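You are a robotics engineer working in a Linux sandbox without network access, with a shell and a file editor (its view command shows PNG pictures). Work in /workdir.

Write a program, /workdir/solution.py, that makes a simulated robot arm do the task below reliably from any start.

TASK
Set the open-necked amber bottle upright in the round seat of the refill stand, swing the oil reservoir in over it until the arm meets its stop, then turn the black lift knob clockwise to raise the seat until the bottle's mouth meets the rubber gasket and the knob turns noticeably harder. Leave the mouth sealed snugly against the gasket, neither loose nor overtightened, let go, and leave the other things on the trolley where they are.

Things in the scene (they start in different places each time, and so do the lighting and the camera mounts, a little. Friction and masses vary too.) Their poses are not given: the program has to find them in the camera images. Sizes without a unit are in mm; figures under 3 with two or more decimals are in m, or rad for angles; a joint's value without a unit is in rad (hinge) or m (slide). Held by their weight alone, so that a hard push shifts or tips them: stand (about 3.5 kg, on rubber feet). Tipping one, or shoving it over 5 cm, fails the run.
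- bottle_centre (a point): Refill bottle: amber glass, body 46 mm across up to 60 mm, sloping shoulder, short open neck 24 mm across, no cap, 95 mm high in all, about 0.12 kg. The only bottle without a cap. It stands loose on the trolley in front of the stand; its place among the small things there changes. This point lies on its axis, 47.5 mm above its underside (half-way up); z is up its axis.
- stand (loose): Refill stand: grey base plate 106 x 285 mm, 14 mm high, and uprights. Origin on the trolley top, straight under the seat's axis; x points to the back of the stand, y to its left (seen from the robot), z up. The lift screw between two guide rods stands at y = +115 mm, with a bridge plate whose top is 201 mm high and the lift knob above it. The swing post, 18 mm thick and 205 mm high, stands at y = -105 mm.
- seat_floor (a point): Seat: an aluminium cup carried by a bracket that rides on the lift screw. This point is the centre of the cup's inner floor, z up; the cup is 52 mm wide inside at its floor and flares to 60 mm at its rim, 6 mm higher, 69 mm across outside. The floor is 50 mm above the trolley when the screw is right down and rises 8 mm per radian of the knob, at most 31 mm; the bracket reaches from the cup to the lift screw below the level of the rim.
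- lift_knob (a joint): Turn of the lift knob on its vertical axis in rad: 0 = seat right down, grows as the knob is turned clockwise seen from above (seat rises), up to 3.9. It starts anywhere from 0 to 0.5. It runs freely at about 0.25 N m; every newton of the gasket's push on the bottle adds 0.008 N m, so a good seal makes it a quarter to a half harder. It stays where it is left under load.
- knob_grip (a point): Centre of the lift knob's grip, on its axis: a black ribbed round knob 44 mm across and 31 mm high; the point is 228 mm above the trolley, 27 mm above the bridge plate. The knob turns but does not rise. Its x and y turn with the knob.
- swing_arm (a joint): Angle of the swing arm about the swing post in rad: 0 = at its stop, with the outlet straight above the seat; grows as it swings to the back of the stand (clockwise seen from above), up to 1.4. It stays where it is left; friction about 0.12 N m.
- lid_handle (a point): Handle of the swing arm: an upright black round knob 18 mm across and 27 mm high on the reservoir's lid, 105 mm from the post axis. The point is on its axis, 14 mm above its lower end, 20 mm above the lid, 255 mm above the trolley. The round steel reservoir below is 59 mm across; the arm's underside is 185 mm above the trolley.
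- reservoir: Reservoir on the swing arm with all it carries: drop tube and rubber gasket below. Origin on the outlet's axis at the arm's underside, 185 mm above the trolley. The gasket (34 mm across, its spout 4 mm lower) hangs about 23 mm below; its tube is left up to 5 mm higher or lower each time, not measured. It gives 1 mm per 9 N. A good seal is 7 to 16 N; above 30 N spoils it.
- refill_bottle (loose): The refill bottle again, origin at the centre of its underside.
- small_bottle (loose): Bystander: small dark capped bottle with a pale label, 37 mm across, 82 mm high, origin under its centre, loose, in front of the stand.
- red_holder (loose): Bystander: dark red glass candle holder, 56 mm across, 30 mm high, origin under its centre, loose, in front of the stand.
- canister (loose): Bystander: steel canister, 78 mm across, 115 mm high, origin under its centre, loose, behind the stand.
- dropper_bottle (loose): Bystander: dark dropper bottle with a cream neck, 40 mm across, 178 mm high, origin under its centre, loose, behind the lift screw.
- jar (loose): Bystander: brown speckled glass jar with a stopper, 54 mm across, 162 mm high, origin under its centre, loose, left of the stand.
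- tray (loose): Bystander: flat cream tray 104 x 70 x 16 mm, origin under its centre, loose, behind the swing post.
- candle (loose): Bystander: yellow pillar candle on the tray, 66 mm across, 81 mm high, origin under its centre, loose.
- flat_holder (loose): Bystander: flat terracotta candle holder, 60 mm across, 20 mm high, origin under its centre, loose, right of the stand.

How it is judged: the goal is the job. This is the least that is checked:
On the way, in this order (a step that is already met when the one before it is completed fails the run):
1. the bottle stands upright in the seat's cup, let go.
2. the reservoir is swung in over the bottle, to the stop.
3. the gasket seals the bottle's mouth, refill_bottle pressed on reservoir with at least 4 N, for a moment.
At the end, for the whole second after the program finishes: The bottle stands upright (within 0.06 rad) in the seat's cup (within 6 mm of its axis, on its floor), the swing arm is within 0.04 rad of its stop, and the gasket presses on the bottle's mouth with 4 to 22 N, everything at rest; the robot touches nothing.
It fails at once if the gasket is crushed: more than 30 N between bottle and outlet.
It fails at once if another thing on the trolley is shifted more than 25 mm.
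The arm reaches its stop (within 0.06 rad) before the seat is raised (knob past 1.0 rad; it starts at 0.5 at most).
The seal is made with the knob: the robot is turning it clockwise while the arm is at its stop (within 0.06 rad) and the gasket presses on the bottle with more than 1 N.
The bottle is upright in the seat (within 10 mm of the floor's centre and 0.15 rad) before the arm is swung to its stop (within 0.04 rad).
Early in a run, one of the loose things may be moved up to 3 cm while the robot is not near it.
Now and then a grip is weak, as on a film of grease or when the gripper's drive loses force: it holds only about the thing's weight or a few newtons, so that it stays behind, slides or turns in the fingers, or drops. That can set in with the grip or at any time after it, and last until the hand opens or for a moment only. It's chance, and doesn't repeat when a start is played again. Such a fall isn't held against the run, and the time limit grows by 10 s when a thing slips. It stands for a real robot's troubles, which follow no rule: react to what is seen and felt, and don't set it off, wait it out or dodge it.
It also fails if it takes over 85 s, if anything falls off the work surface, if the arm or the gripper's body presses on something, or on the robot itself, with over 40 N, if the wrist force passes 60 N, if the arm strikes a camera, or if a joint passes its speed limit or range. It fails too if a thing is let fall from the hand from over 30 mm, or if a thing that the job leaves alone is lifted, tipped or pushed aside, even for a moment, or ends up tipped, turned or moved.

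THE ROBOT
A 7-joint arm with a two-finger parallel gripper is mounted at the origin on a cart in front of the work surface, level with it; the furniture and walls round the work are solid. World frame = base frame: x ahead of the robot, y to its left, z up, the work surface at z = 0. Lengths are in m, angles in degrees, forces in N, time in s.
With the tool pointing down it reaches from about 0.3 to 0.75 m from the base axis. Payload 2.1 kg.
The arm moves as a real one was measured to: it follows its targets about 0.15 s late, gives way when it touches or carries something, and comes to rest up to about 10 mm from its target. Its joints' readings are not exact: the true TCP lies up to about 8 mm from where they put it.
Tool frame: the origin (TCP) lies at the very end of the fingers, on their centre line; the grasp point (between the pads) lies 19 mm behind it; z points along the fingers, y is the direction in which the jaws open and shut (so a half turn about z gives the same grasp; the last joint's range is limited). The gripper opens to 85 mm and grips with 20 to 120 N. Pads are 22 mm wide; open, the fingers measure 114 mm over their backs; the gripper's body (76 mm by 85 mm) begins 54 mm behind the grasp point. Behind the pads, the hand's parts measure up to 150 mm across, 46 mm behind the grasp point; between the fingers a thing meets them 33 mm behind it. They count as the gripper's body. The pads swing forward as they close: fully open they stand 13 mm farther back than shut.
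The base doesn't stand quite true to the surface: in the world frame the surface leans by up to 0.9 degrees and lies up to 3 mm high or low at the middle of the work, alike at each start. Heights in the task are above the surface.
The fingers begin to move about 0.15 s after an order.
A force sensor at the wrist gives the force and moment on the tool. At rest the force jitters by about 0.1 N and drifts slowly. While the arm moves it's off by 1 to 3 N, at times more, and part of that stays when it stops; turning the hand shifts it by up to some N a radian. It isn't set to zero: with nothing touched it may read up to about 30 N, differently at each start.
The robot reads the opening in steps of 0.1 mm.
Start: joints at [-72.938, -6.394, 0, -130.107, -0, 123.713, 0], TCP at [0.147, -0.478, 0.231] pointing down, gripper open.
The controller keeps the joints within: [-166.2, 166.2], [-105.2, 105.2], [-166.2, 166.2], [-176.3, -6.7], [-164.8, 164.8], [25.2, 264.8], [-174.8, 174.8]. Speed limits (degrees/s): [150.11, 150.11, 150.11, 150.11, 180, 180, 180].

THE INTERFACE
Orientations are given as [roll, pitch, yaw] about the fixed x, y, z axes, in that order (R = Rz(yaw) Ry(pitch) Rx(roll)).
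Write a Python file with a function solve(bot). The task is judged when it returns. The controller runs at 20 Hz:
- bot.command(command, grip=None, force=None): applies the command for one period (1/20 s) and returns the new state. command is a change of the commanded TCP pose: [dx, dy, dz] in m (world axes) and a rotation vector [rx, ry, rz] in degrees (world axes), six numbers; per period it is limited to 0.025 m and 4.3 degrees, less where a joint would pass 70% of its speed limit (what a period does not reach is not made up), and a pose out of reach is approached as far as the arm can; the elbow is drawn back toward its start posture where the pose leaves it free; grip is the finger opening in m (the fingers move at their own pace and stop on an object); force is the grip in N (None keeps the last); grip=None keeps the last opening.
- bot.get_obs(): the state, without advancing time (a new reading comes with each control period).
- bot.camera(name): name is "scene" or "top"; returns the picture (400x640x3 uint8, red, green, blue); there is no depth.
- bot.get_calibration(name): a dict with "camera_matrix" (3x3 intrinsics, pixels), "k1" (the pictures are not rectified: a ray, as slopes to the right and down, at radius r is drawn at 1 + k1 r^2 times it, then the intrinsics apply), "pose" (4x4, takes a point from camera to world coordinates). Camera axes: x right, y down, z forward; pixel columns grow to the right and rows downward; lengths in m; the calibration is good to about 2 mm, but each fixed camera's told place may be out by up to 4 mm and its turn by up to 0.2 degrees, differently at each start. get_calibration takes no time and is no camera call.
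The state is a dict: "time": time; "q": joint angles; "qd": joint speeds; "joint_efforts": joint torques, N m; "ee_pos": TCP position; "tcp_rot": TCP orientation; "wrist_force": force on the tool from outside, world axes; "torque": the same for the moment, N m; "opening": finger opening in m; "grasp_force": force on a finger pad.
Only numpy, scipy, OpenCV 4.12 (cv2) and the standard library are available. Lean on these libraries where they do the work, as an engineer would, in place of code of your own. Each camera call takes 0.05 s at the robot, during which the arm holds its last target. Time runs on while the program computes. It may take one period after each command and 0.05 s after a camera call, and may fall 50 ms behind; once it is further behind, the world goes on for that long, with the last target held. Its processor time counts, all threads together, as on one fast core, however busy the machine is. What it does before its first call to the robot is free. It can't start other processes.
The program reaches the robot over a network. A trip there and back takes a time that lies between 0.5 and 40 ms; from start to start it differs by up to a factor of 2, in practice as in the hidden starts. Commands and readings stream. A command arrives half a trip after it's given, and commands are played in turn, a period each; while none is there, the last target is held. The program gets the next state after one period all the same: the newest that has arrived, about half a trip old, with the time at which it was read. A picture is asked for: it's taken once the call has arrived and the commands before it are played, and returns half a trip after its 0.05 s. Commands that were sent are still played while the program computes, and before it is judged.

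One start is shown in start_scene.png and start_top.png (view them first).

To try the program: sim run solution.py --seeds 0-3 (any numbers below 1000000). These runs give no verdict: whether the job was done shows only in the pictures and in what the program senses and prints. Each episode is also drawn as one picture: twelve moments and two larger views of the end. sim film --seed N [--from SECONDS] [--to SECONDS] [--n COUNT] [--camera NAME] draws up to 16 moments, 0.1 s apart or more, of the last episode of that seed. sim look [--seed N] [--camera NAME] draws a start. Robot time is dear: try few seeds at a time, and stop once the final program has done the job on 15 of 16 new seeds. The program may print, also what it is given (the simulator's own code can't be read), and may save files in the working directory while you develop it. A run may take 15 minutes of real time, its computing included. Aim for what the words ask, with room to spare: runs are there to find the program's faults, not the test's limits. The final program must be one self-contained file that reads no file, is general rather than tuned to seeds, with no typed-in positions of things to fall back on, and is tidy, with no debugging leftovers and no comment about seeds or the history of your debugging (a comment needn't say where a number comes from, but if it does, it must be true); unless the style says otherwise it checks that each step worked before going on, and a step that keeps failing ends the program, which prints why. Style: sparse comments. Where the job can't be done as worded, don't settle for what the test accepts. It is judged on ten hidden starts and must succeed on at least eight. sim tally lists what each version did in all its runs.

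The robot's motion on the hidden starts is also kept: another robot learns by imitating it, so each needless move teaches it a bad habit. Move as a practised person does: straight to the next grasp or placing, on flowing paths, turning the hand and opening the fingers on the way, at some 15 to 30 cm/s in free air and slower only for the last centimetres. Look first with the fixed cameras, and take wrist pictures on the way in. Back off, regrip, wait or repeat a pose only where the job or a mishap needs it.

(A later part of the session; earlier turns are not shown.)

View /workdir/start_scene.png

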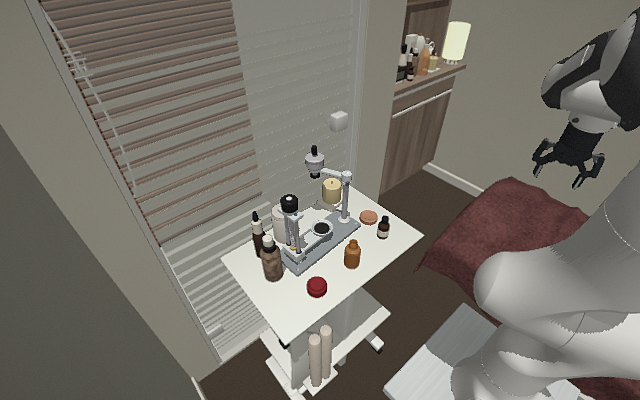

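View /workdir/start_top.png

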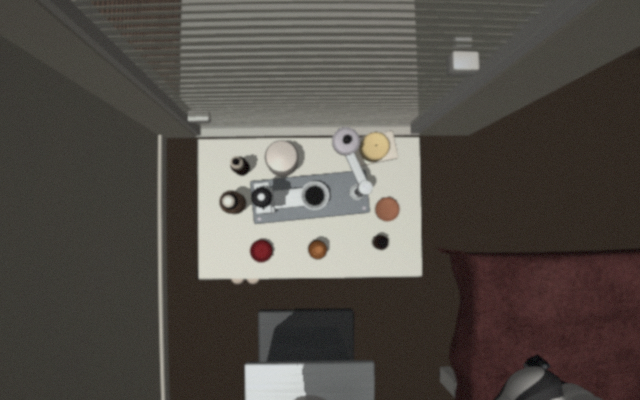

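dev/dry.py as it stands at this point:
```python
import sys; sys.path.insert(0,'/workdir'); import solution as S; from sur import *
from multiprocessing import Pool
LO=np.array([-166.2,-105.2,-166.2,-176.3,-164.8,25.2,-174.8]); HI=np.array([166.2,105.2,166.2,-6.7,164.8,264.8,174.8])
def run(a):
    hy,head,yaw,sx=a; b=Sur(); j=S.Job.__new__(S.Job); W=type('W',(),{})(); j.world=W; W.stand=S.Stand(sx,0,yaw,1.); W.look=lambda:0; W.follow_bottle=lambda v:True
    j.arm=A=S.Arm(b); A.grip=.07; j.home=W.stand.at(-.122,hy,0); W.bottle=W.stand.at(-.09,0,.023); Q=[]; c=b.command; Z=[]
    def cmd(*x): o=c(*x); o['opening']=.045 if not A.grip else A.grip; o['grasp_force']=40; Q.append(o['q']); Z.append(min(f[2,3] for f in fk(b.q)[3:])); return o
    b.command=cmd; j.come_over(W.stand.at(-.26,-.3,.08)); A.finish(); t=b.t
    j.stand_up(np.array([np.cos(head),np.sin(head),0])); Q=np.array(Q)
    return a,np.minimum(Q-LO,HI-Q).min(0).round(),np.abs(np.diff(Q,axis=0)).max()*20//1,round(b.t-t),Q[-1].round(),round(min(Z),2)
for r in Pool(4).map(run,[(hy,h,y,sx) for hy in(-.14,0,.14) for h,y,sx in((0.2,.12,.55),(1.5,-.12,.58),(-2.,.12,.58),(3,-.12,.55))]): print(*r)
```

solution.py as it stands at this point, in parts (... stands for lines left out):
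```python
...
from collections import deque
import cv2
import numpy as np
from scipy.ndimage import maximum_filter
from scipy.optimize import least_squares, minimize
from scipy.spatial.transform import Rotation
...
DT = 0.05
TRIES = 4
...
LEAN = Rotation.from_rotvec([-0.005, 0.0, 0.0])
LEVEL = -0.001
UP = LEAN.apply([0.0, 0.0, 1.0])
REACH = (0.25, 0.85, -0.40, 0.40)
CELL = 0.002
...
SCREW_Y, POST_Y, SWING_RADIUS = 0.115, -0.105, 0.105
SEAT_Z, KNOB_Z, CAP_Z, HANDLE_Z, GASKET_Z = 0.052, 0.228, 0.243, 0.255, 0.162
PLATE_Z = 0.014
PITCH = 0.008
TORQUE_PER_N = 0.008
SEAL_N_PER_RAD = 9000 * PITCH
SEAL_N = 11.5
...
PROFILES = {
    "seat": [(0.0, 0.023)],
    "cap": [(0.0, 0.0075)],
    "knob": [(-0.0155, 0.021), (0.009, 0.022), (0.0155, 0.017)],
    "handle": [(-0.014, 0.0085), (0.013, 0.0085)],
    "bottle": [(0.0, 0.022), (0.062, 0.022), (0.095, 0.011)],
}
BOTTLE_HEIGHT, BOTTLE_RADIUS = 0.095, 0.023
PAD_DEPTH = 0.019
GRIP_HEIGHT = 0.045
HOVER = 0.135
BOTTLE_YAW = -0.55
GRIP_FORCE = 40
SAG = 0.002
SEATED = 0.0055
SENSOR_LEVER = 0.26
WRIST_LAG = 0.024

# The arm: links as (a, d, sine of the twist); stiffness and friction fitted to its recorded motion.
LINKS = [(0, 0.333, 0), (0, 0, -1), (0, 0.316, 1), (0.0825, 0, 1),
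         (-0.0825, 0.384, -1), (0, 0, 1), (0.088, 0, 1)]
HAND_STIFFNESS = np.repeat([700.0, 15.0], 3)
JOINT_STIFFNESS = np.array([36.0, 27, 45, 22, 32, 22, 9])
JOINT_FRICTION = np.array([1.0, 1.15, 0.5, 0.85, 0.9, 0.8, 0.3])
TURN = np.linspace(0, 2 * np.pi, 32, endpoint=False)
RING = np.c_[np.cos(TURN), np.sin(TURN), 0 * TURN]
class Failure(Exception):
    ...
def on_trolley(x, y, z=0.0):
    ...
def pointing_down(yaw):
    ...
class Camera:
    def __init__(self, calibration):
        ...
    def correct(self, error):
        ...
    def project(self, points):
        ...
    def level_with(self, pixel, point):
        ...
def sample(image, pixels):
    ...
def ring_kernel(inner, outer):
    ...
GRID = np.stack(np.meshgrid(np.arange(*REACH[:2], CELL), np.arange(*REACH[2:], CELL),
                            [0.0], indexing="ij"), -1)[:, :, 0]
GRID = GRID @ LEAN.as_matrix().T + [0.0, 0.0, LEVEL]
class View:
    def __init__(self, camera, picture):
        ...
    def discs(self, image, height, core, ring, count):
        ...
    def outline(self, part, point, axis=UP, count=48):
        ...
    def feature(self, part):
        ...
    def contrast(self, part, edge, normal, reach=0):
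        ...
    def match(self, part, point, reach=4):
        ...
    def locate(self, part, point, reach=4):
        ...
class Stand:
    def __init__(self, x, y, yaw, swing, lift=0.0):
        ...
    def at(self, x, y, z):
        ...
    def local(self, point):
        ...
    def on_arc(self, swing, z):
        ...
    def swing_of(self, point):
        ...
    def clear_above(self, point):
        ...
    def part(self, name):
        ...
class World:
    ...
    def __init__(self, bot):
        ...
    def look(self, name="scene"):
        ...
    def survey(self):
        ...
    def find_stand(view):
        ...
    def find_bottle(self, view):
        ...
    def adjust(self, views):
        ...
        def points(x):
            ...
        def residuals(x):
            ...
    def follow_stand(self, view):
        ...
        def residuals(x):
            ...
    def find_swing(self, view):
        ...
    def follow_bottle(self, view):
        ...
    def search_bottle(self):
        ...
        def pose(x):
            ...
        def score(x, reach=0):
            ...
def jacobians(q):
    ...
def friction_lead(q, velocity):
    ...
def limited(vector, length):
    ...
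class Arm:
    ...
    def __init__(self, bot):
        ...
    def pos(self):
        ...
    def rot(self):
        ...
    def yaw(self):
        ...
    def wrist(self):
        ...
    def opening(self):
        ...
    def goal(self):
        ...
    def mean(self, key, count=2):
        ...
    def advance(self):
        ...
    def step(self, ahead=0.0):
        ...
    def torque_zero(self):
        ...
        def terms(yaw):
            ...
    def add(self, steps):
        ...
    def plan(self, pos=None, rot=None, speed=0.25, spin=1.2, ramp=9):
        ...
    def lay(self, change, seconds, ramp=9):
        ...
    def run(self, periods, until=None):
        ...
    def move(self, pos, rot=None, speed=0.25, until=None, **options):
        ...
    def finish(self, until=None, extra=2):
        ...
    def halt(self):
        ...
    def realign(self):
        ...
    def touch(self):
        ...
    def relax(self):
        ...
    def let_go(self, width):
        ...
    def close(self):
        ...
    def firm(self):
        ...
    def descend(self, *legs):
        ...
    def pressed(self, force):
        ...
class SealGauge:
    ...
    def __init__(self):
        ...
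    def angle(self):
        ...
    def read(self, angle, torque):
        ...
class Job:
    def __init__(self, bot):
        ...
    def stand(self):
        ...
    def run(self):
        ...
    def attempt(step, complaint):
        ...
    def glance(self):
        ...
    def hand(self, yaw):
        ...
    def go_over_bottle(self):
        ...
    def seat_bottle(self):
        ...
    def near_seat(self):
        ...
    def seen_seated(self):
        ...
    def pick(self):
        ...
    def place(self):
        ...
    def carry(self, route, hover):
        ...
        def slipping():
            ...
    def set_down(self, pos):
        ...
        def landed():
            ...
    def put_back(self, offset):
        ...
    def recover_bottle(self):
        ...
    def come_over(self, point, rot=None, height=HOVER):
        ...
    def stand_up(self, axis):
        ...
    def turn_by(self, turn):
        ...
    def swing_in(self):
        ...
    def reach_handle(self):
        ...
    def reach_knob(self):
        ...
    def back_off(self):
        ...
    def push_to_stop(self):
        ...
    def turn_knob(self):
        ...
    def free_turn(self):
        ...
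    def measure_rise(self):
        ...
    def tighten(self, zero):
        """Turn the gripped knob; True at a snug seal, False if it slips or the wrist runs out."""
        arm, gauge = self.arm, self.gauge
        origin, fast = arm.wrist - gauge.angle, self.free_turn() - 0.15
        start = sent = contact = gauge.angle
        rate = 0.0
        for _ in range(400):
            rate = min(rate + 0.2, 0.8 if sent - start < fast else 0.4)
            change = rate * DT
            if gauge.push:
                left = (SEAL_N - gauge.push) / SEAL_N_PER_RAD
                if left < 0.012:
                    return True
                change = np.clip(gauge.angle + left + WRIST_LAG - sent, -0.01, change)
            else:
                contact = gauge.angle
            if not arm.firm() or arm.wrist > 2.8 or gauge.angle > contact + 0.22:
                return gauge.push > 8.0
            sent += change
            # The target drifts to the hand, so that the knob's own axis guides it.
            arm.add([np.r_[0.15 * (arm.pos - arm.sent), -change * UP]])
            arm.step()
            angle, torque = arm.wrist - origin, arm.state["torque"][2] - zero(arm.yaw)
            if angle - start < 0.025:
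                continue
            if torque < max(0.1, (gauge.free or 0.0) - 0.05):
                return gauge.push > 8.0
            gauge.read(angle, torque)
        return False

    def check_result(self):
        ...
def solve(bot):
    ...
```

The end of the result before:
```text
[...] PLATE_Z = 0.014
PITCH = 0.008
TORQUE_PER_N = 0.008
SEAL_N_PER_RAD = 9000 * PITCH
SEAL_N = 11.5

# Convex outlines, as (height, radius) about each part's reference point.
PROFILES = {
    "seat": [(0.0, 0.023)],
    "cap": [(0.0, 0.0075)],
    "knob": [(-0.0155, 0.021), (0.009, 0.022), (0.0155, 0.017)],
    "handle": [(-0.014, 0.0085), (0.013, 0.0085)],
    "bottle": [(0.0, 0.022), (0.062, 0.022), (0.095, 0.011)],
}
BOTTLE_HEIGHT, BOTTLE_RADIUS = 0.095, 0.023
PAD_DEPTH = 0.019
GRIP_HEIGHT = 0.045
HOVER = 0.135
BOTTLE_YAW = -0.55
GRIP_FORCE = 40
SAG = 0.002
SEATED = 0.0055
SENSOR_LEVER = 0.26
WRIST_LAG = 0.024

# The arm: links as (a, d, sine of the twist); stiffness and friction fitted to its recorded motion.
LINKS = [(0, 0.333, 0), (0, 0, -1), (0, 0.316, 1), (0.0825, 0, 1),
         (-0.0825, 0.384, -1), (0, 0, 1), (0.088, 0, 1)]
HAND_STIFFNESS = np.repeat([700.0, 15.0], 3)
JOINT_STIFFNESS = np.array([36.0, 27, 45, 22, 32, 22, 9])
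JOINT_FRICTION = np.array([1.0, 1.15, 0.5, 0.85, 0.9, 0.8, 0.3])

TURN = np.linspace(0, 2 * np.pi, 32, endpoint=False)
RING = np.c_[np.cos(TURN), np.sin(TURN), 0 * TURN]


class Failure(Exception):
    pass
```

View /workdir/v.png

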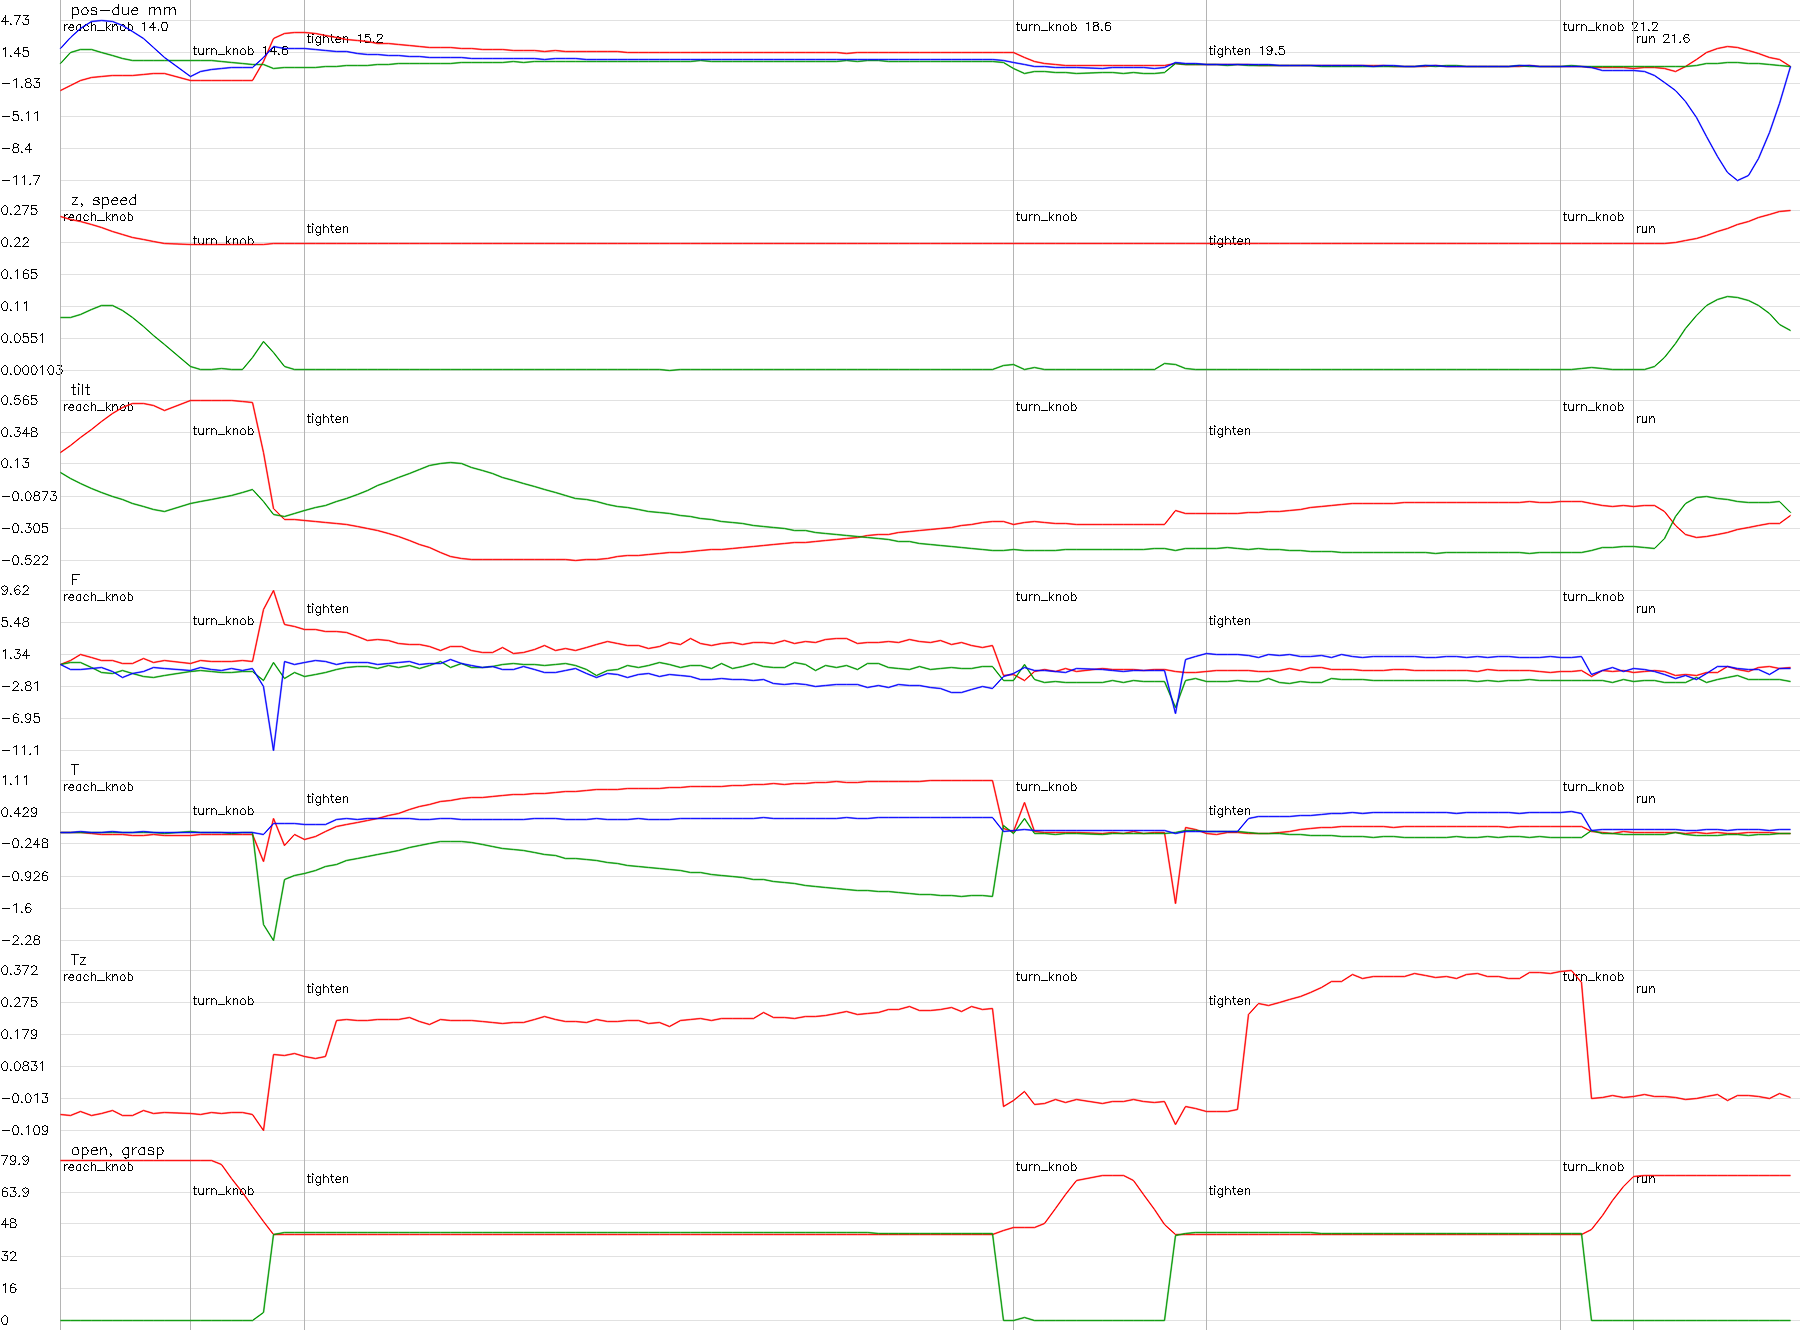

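```bash
cd /workdir; python3 - <<'E'
s=open('solution.py').read()
def rep(a,b):
    global s
    assert s.count(a)==1,(s.count(a),a); s=s.replace(a,b)
rep('''                change = np.clip(gauge.angle + left + WRIST_LAG - sent, -0.01, change)
            else:
                contact = gauge.angle
''','''                pressing += 1
                least = 0.003 if pressing > 5 else -0.01
                change = np.clip(gauge.angle + left + WRIST_LAG - sent, least, change)
            else:
                contact, pressing = gauge.angle, 0
''')
rep("        rate = 0.0\n        for _ in range(400)","        rate, pressing = 0.0, 0\n        for _ in range(400)")
rep("WRIST_LAG = 0.024","WRIST_LAG = 0.028")
open('solution.py','w').write(s)
E
sim run solution.py --seeds 200-207 | grep -v printed
```

```text
seed 200: ran (22.79 s, 0.08 s of it while the program computed)
  peaks (forces smoothed over 0.04 s; joint_speed as a share of its limit): {'wrist_N': 8.51, 'joint_speed': 0.42}
    Sealed with about 11 N; the mouth is 166 mm up, the swing arm at -0.002 rad.
seed 201: ran (22.16 s, 0.16 s of it while the program computed)
  peaks (forces smoothed over 0.04 s; joint_speed as a share of its limit): {'wrist_N': 6.8, 'joint_speed': 0.4}
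    Sealed with about 11 N; the mouth is 163 mm up, the swing arm at 0.004 rad.
seed 202: ran (21.88 s, 0.1 s of it while the program computed)
  peaks (forces smoothed over 0.04 s; joint_speed as a share of its limit): {'wrist_N': 7.77, 'joint_speed': 0.4}
    Sealed with about 11 N; the mouth is 164 mm up, the swing arm at 0.003 rad.
seed 203: ran (23.87 s, 0.15 s of it while the program computed)
  peaks (forces smoothed over 0.04 s; joint_speed as a share of its limit): {'wrist_N': 9.22, 'joint_speed': 0.42}
    Sealed with about 11 N; the mouth is 164 mm up, the swing arm at 0.008 rad.
seed 204: ran (22.24 s)
  peaks (forces smoothed over 0.04 s; joint_speed as a share of its limit): {'wrist_N': 7.79, 'joint_speed': 0.41}
    Sealed with about 11 N; the mouth is 164 mm up, the swing arm at -0.001 rad.
seed 205: ran (23.61 s, 0.06 s of it while the program computed)
  peaks (forces smoothed over 0.04 s; joint_speed as a share of its limit): {'wrist_N': 6.96, 'joint_speed': 0.42}
    Sealed with about 11 N; the mouth is 167 mm up, the swing arm at 0.006 rad.
seed 206: ran (23.06 s, 0.05 s of it while the program computed)
  peaks (forces smoothed over 0.04 s; joint_speed as a share of its limit): {'wrist_N': 8.28, 'joint_speed': 0.42}
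    Sealed with about 11 N; the mouth is 169 mm up, the swing arm at -0.007 rad.
seed 207: ran (21.99 s, 0.14 s of it while the program computed)
  peaks (forces smoothed over 0.04 s; joint_speed as a share of its limit): {'wrist_N': 7.98, 'joint_speed': 0.42}
    Sealed with about 11 N; the mouth is 163 mm up, the swing arm at 0.010 rad.
seed 200 drawn, picture: /workdir/pics/film_46_200.png
seed 201 drawn, picture: /workdir/pics/film_46_201.png
seed 202 drawn, picture: /workdir/pics/film_46_202.png
seed 203 drawn, picture: /workdir/pics/film_46_203.png
seed 204 drawn, picture: /workdir/pics/film_46_204.png
seed 205 drawn, picture: /workdir/pics/film_46_205.png
seed 206 drawn, picture: /workdir/pics/film_46_206.png
seed 207 drawn, picture: /workdir/pics/film_46_207.png
8 run
```

```bash
cd /workdir; sim run solution.py --seeds 208-215 | grep -v -e printed -e drawn; python3 - <<'E'
import cv2,glob,numpy as np
L=[]
for s in range(200,216):
    im=cv2.imread(sorted(glob.glob('pics/film_*_%d.png'%s))[-1])
    a=cv2.resize(im[0:225,0:300][90:200,90:220],(225,190),interpolation=cv2.INTER_CUBIC); b=im[675:,600:][160:390,180:440]; b=cv2.resize(b,(450,398),interpolation=cv2.INTER_CUBIC)
    c=np.zeros((398,450,3),np.uint8); c[:]=b; c[:127,300:]=cv2.resize(a,(150,127)); cv2.putText(c,str(s),(5,25),0,.8,(0,255,255),2); L.append(c)
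cv2.imwrite('v.png',np.vstack([np.hstack(L[i:i+4]) for i in range(0,16,4)]))
E
sim tally
```

View /workdir/v.png

```text
seed 208: ran (22.93 s, 0.13 s of it while the program computed)
  peaks (forces smoothed over 0.04 s; joint_speed as a share of its limit): {'wrist_N': 8.75, 'joint_speed': 0.42}
    Sealed with about 11 N; the mouth is 164 mm up, the swing arm at -0.008 rad.
seed 209: ran (23.01 s, 0.14 s of it while the program computed)
  peaks (forces smoothed over 0.04 s; joint_speed as a share of its limit): {'wrist_N': 8.17, 'joint_speed': 0.43}
    Sealed with about 11 N; the mouth is 166 mm up, the swing arm at 0.016 rad.
seed 210: ran (24.29 s, 0.12 s of it while the program computed)
  peaks (forces smoothed over 0.04 s; joint_speed as a share of its limit): {'wrist_N': 8.45, 'joint_speed': 0.42}
    Sealed with about 11 N; the mouth is 166 mm up, the swing arm at -0.001 rad.
seed 211: ran (21.98 s, 0.12 s of it while the program computed)
  peaks (forces smoothed over 0.04 s; joint_speed as a share of its limit): {'wrist_N': 8.8, 'joint_speed': 0.42}
    Sealed with about 11 N; the mouth is 164 mm up, the swing arm at 0.003 rad.
seed 212: ran (22.25 s, 0.1 s of it while the program computed)
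  peaks (forces smoothed over 0.04 s; joint_speed as a share of its limit): {'wrist_N': 8.03, 'joint_speed': 0.42}
    Sealed with about 11 N; the mouth is 166 mm up, the swing arm at 0.003 rad.
seed 213: ran (29.08 s, 0.08 s of it while the program computed)
  peaks (forces smoothed over 0.04 s; joint_speed as a share of its limit): {'wrist_N': 7.99, 'joint_speed': 0.43}
    Try 1: the bottle was not set in the seat
    Sealed with about 11 N; the mouth is 165 mm up, the swing arm at 0.000 rad.
seed 214: ran (22.02 s, 0.19 s of it while the program computed)
  peaks (forces smoothed over 0.04 s; joint_speed as a share of its limit): {'wrist_N': 7.38, 'joint_speed': 0.41}
    Sealed with about 11 N; the mouth is 163 mm up, the swing arm at 0.004 rad.
seed 215: ran (23.31 s, 0.18 s of it while the program computed)
  peaks (forces smoothed over 0.04 s; joint_speed as a share of its limit): {'wrist_N': 8.76, 'joint_speed': 0.42}
    Sealed with about 11 N; the mouth is 164 mm up, the swing arm at -0.001 rad.
8 run
versions 1-2: 12 runs
version 3, dev/explore.py: 1 runs, on seeds 0; peak wrist force 9 N, highest fall 0 mm, largest shift of a thing to be left alone 0 mm
version 4, dev/logged.py: 2 runs, on seeds 1-2; peak wrist force 10 N, highest fall 0 mm, largest shift of a thing to be left alone 0 mm
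version 5, dev/logged.py: 4 runs, on seeds 3-6; peak wrist force 8 N, highest fall 0 mm, largest shift of a thing to be left alone 0 mm
version 6, dev/logged.py: 2 runs, on seeds 5-6; peak wrist force 8 N, highest fall 0 mm, largest shift of a thing to be left alone 0 mm
version 7, dev/logged.py: 2 runs, on seeds 7-8; peak wrist force 9 N, highest fall 798 mm, largest shift of a thing to be left alone 1176 mm
version 8, dev/logged.py: 1 runs, on seeds 9; peak wrist force 17 N, highest fall 1 mm, largest shift of a thing to be left alone 0 mm
version 9, dev/logged.py: 8 runs, on seeds 100-107; peak wrist force 9 N, highest fall 0 mm, largest shift of a thing to be left alone 0 mm
version 10, dev/logged.py: 2 runs, on seeds 9-10; peak wrist force 37 N, highest fall 3 mm, largest shift of a thing to be left alone 10 mm
version 11, dev/logged.py: 2 runs, on seeds 7,9; peak wrist force 8 N, highest fall 2 mm, largest shift of a thing to be left alone 0 mm
version 12, dev/logged.py: 1 runs, on seeds 102; peak wrist force 9 N, highest fall 0 mm, largest shift of a thing to be left alone 0 mm
version 13, dev/logged.py: 1 runs, on seeds 4; peak wrist force 8 N, highest fall 0 mm, largest shift of a thing to be left alone 0 mm
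version 14, solution.py as it stands: 16 runs, on seeds 200-215; peak wrist force 9 N, highest fall 0 mm, largest shift of a thing to be left alone 0 mm
```

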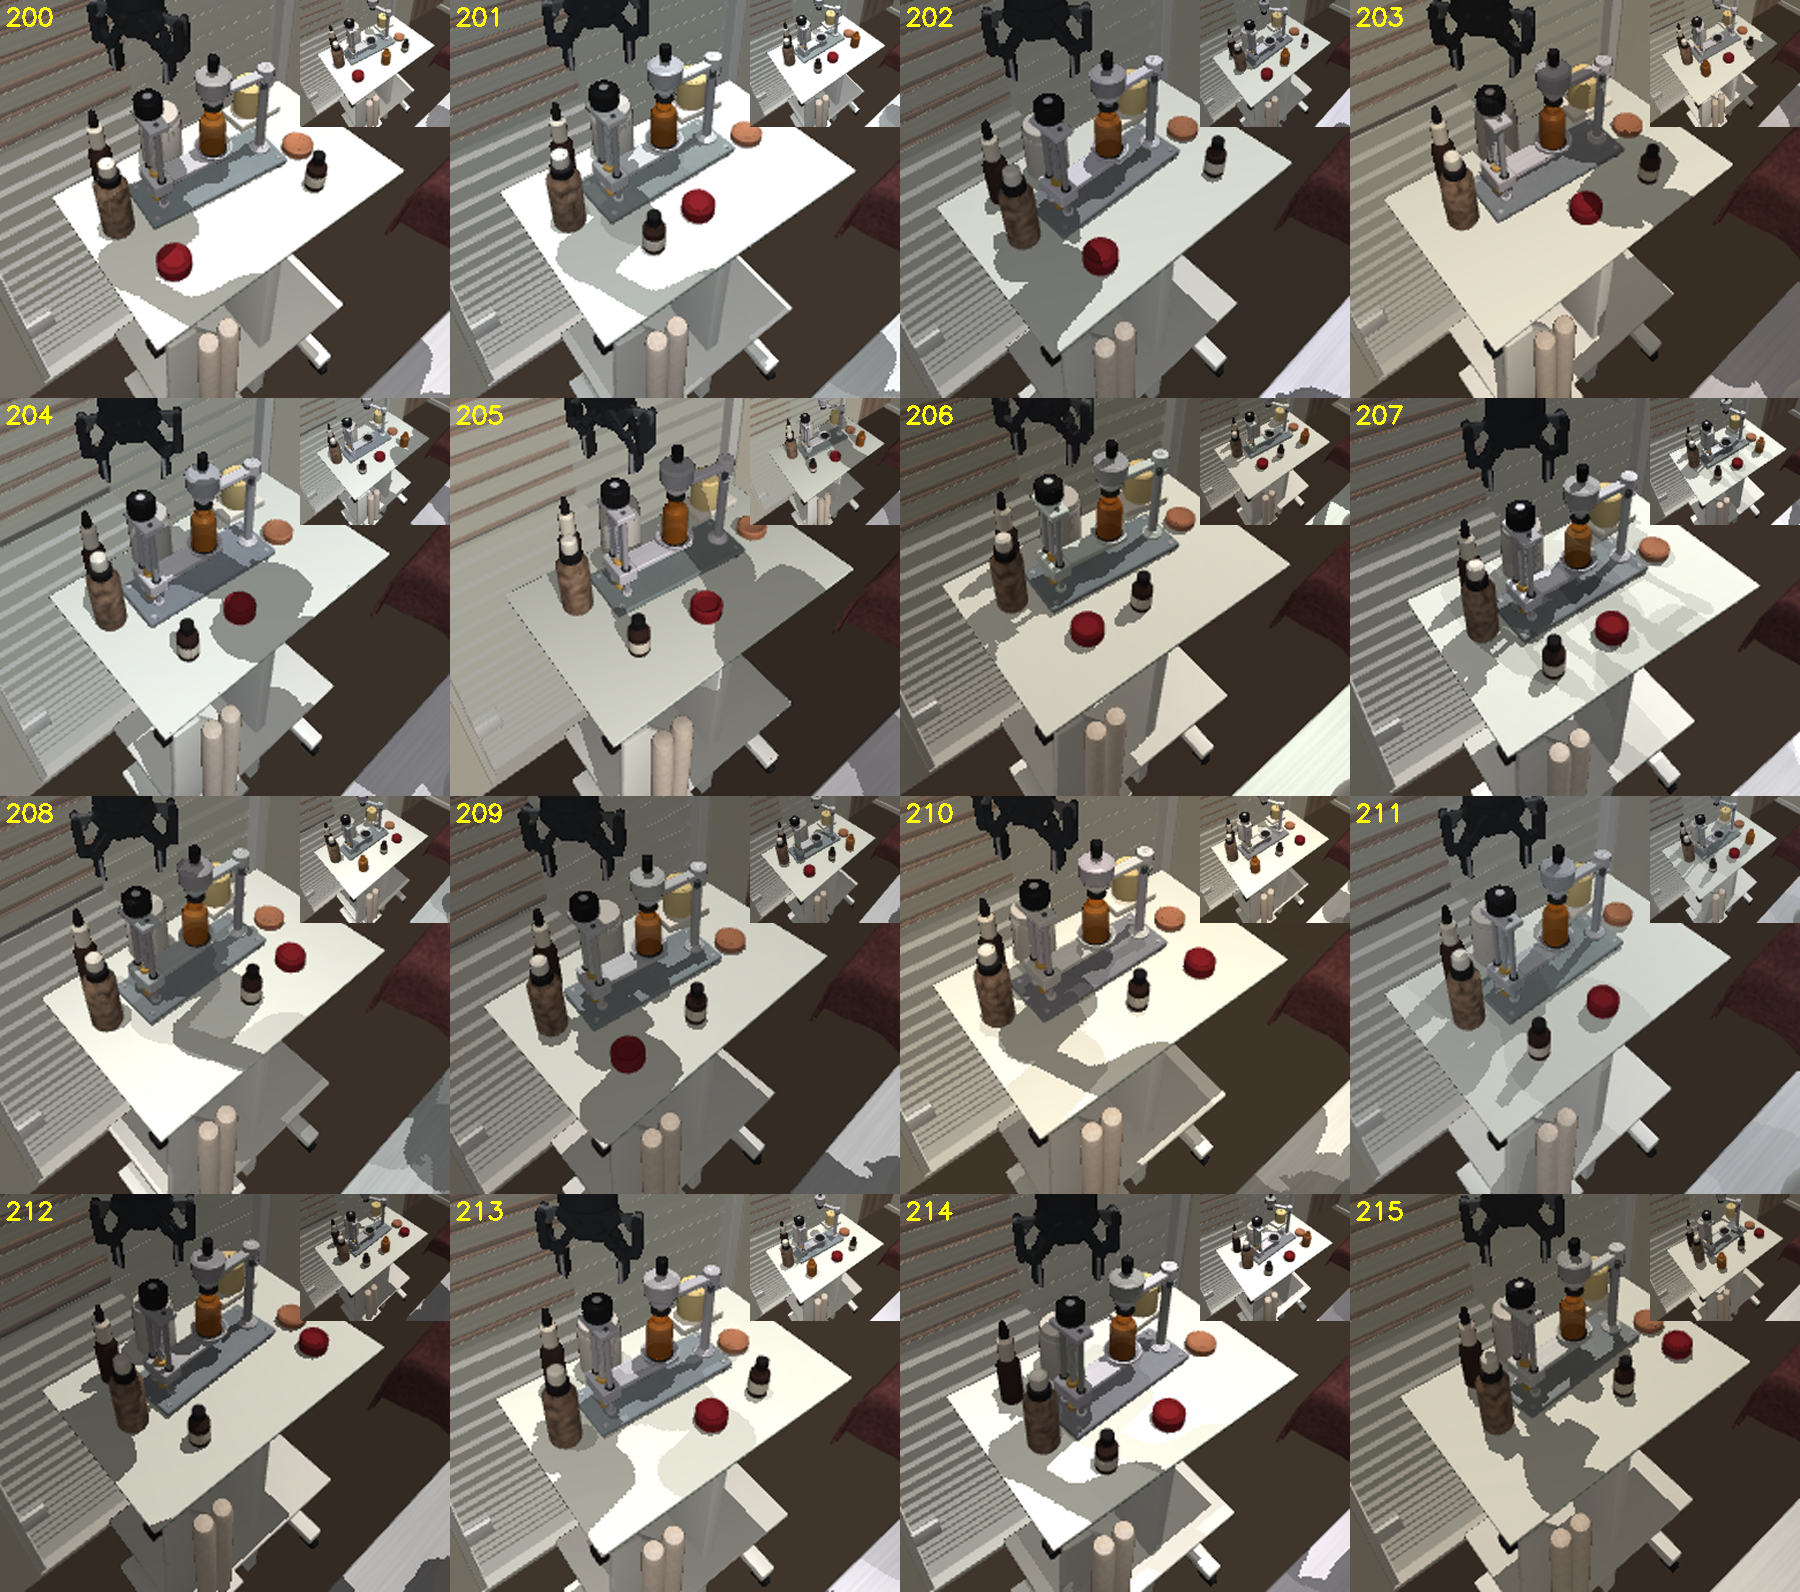

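```bash
cd /workdir; sim film --seed 213 --from 4.2 --to 11.7 --n 16 --camera scene | sed 's/picture: //' | xargs -I{} cp {} v.png; grep -n -i -e '#' -e print -e 'open(' -e seed -e 'PP\b' solution.py; python3 -c "import solution"
```

View /workdir/v.png

```text
15:# The trolley top in the world frame, as measured with the two cameras.
22:# The stand, in its own frame.
31:# Convex outlines, as (height, radius) about each part's reference point.
50:# The arm: links as (a, d, sine of the twist); stiffness and friction fitted to its recorded motion.
73:# ---------------------------------------------------------------- seeing
349:# ---------------------------------------------------------------- moving
582:# ---------------------------------------------------------------- the job
613:            print(f"Try {number}: {complaint}")
631:            # Over this bottle the arm will hide the stand.
694:            # A bottle that looks much nearer has slid down in the fingers.
820:        # The pads stay on both sides of it while the hand leans over its neck.
970:            # The target drifts to the hand, so that the knob's own axis guides it.
986:        print(f"Sealed with about {self.gauge.push:.0f} N; the mouth is {mouth * 1000:.0f} mm up, "
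994:        print("Stopped:", failure)
```

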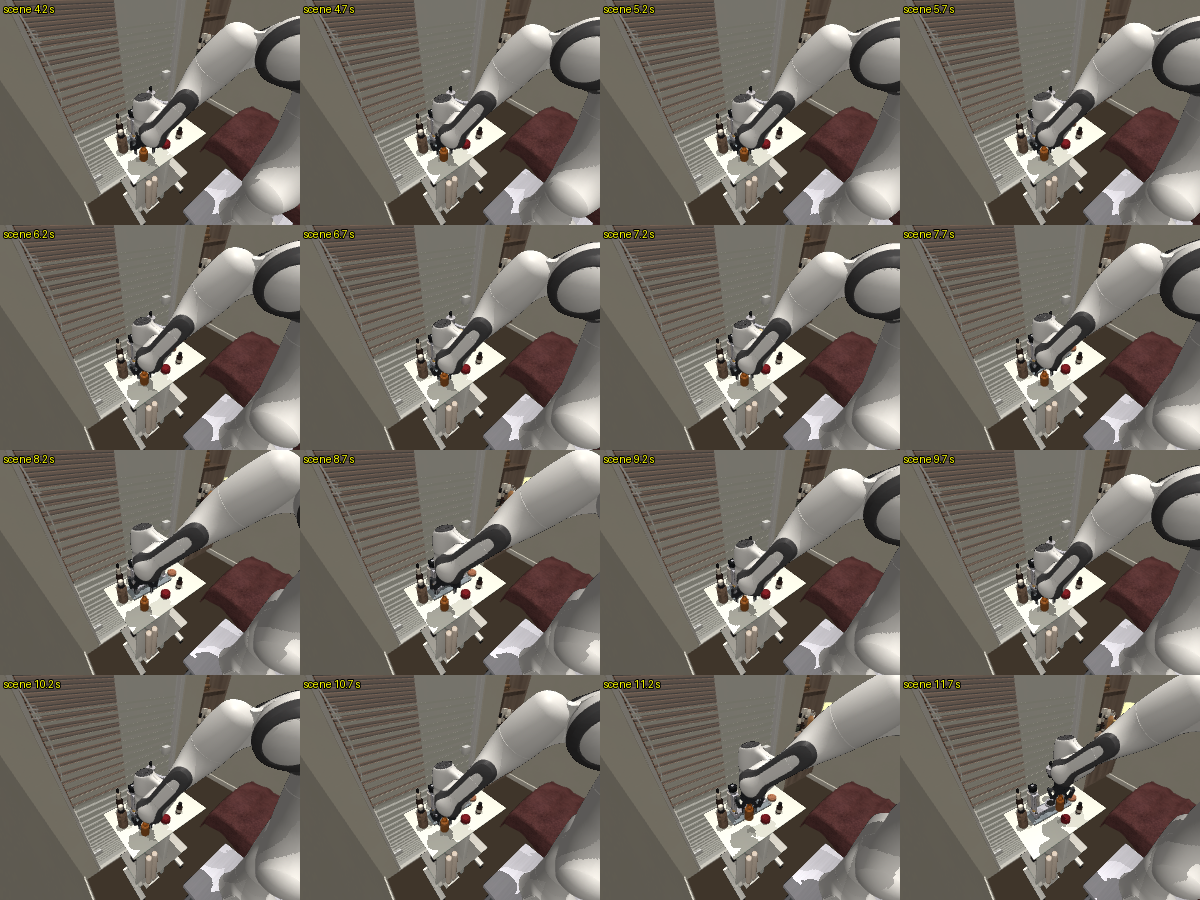

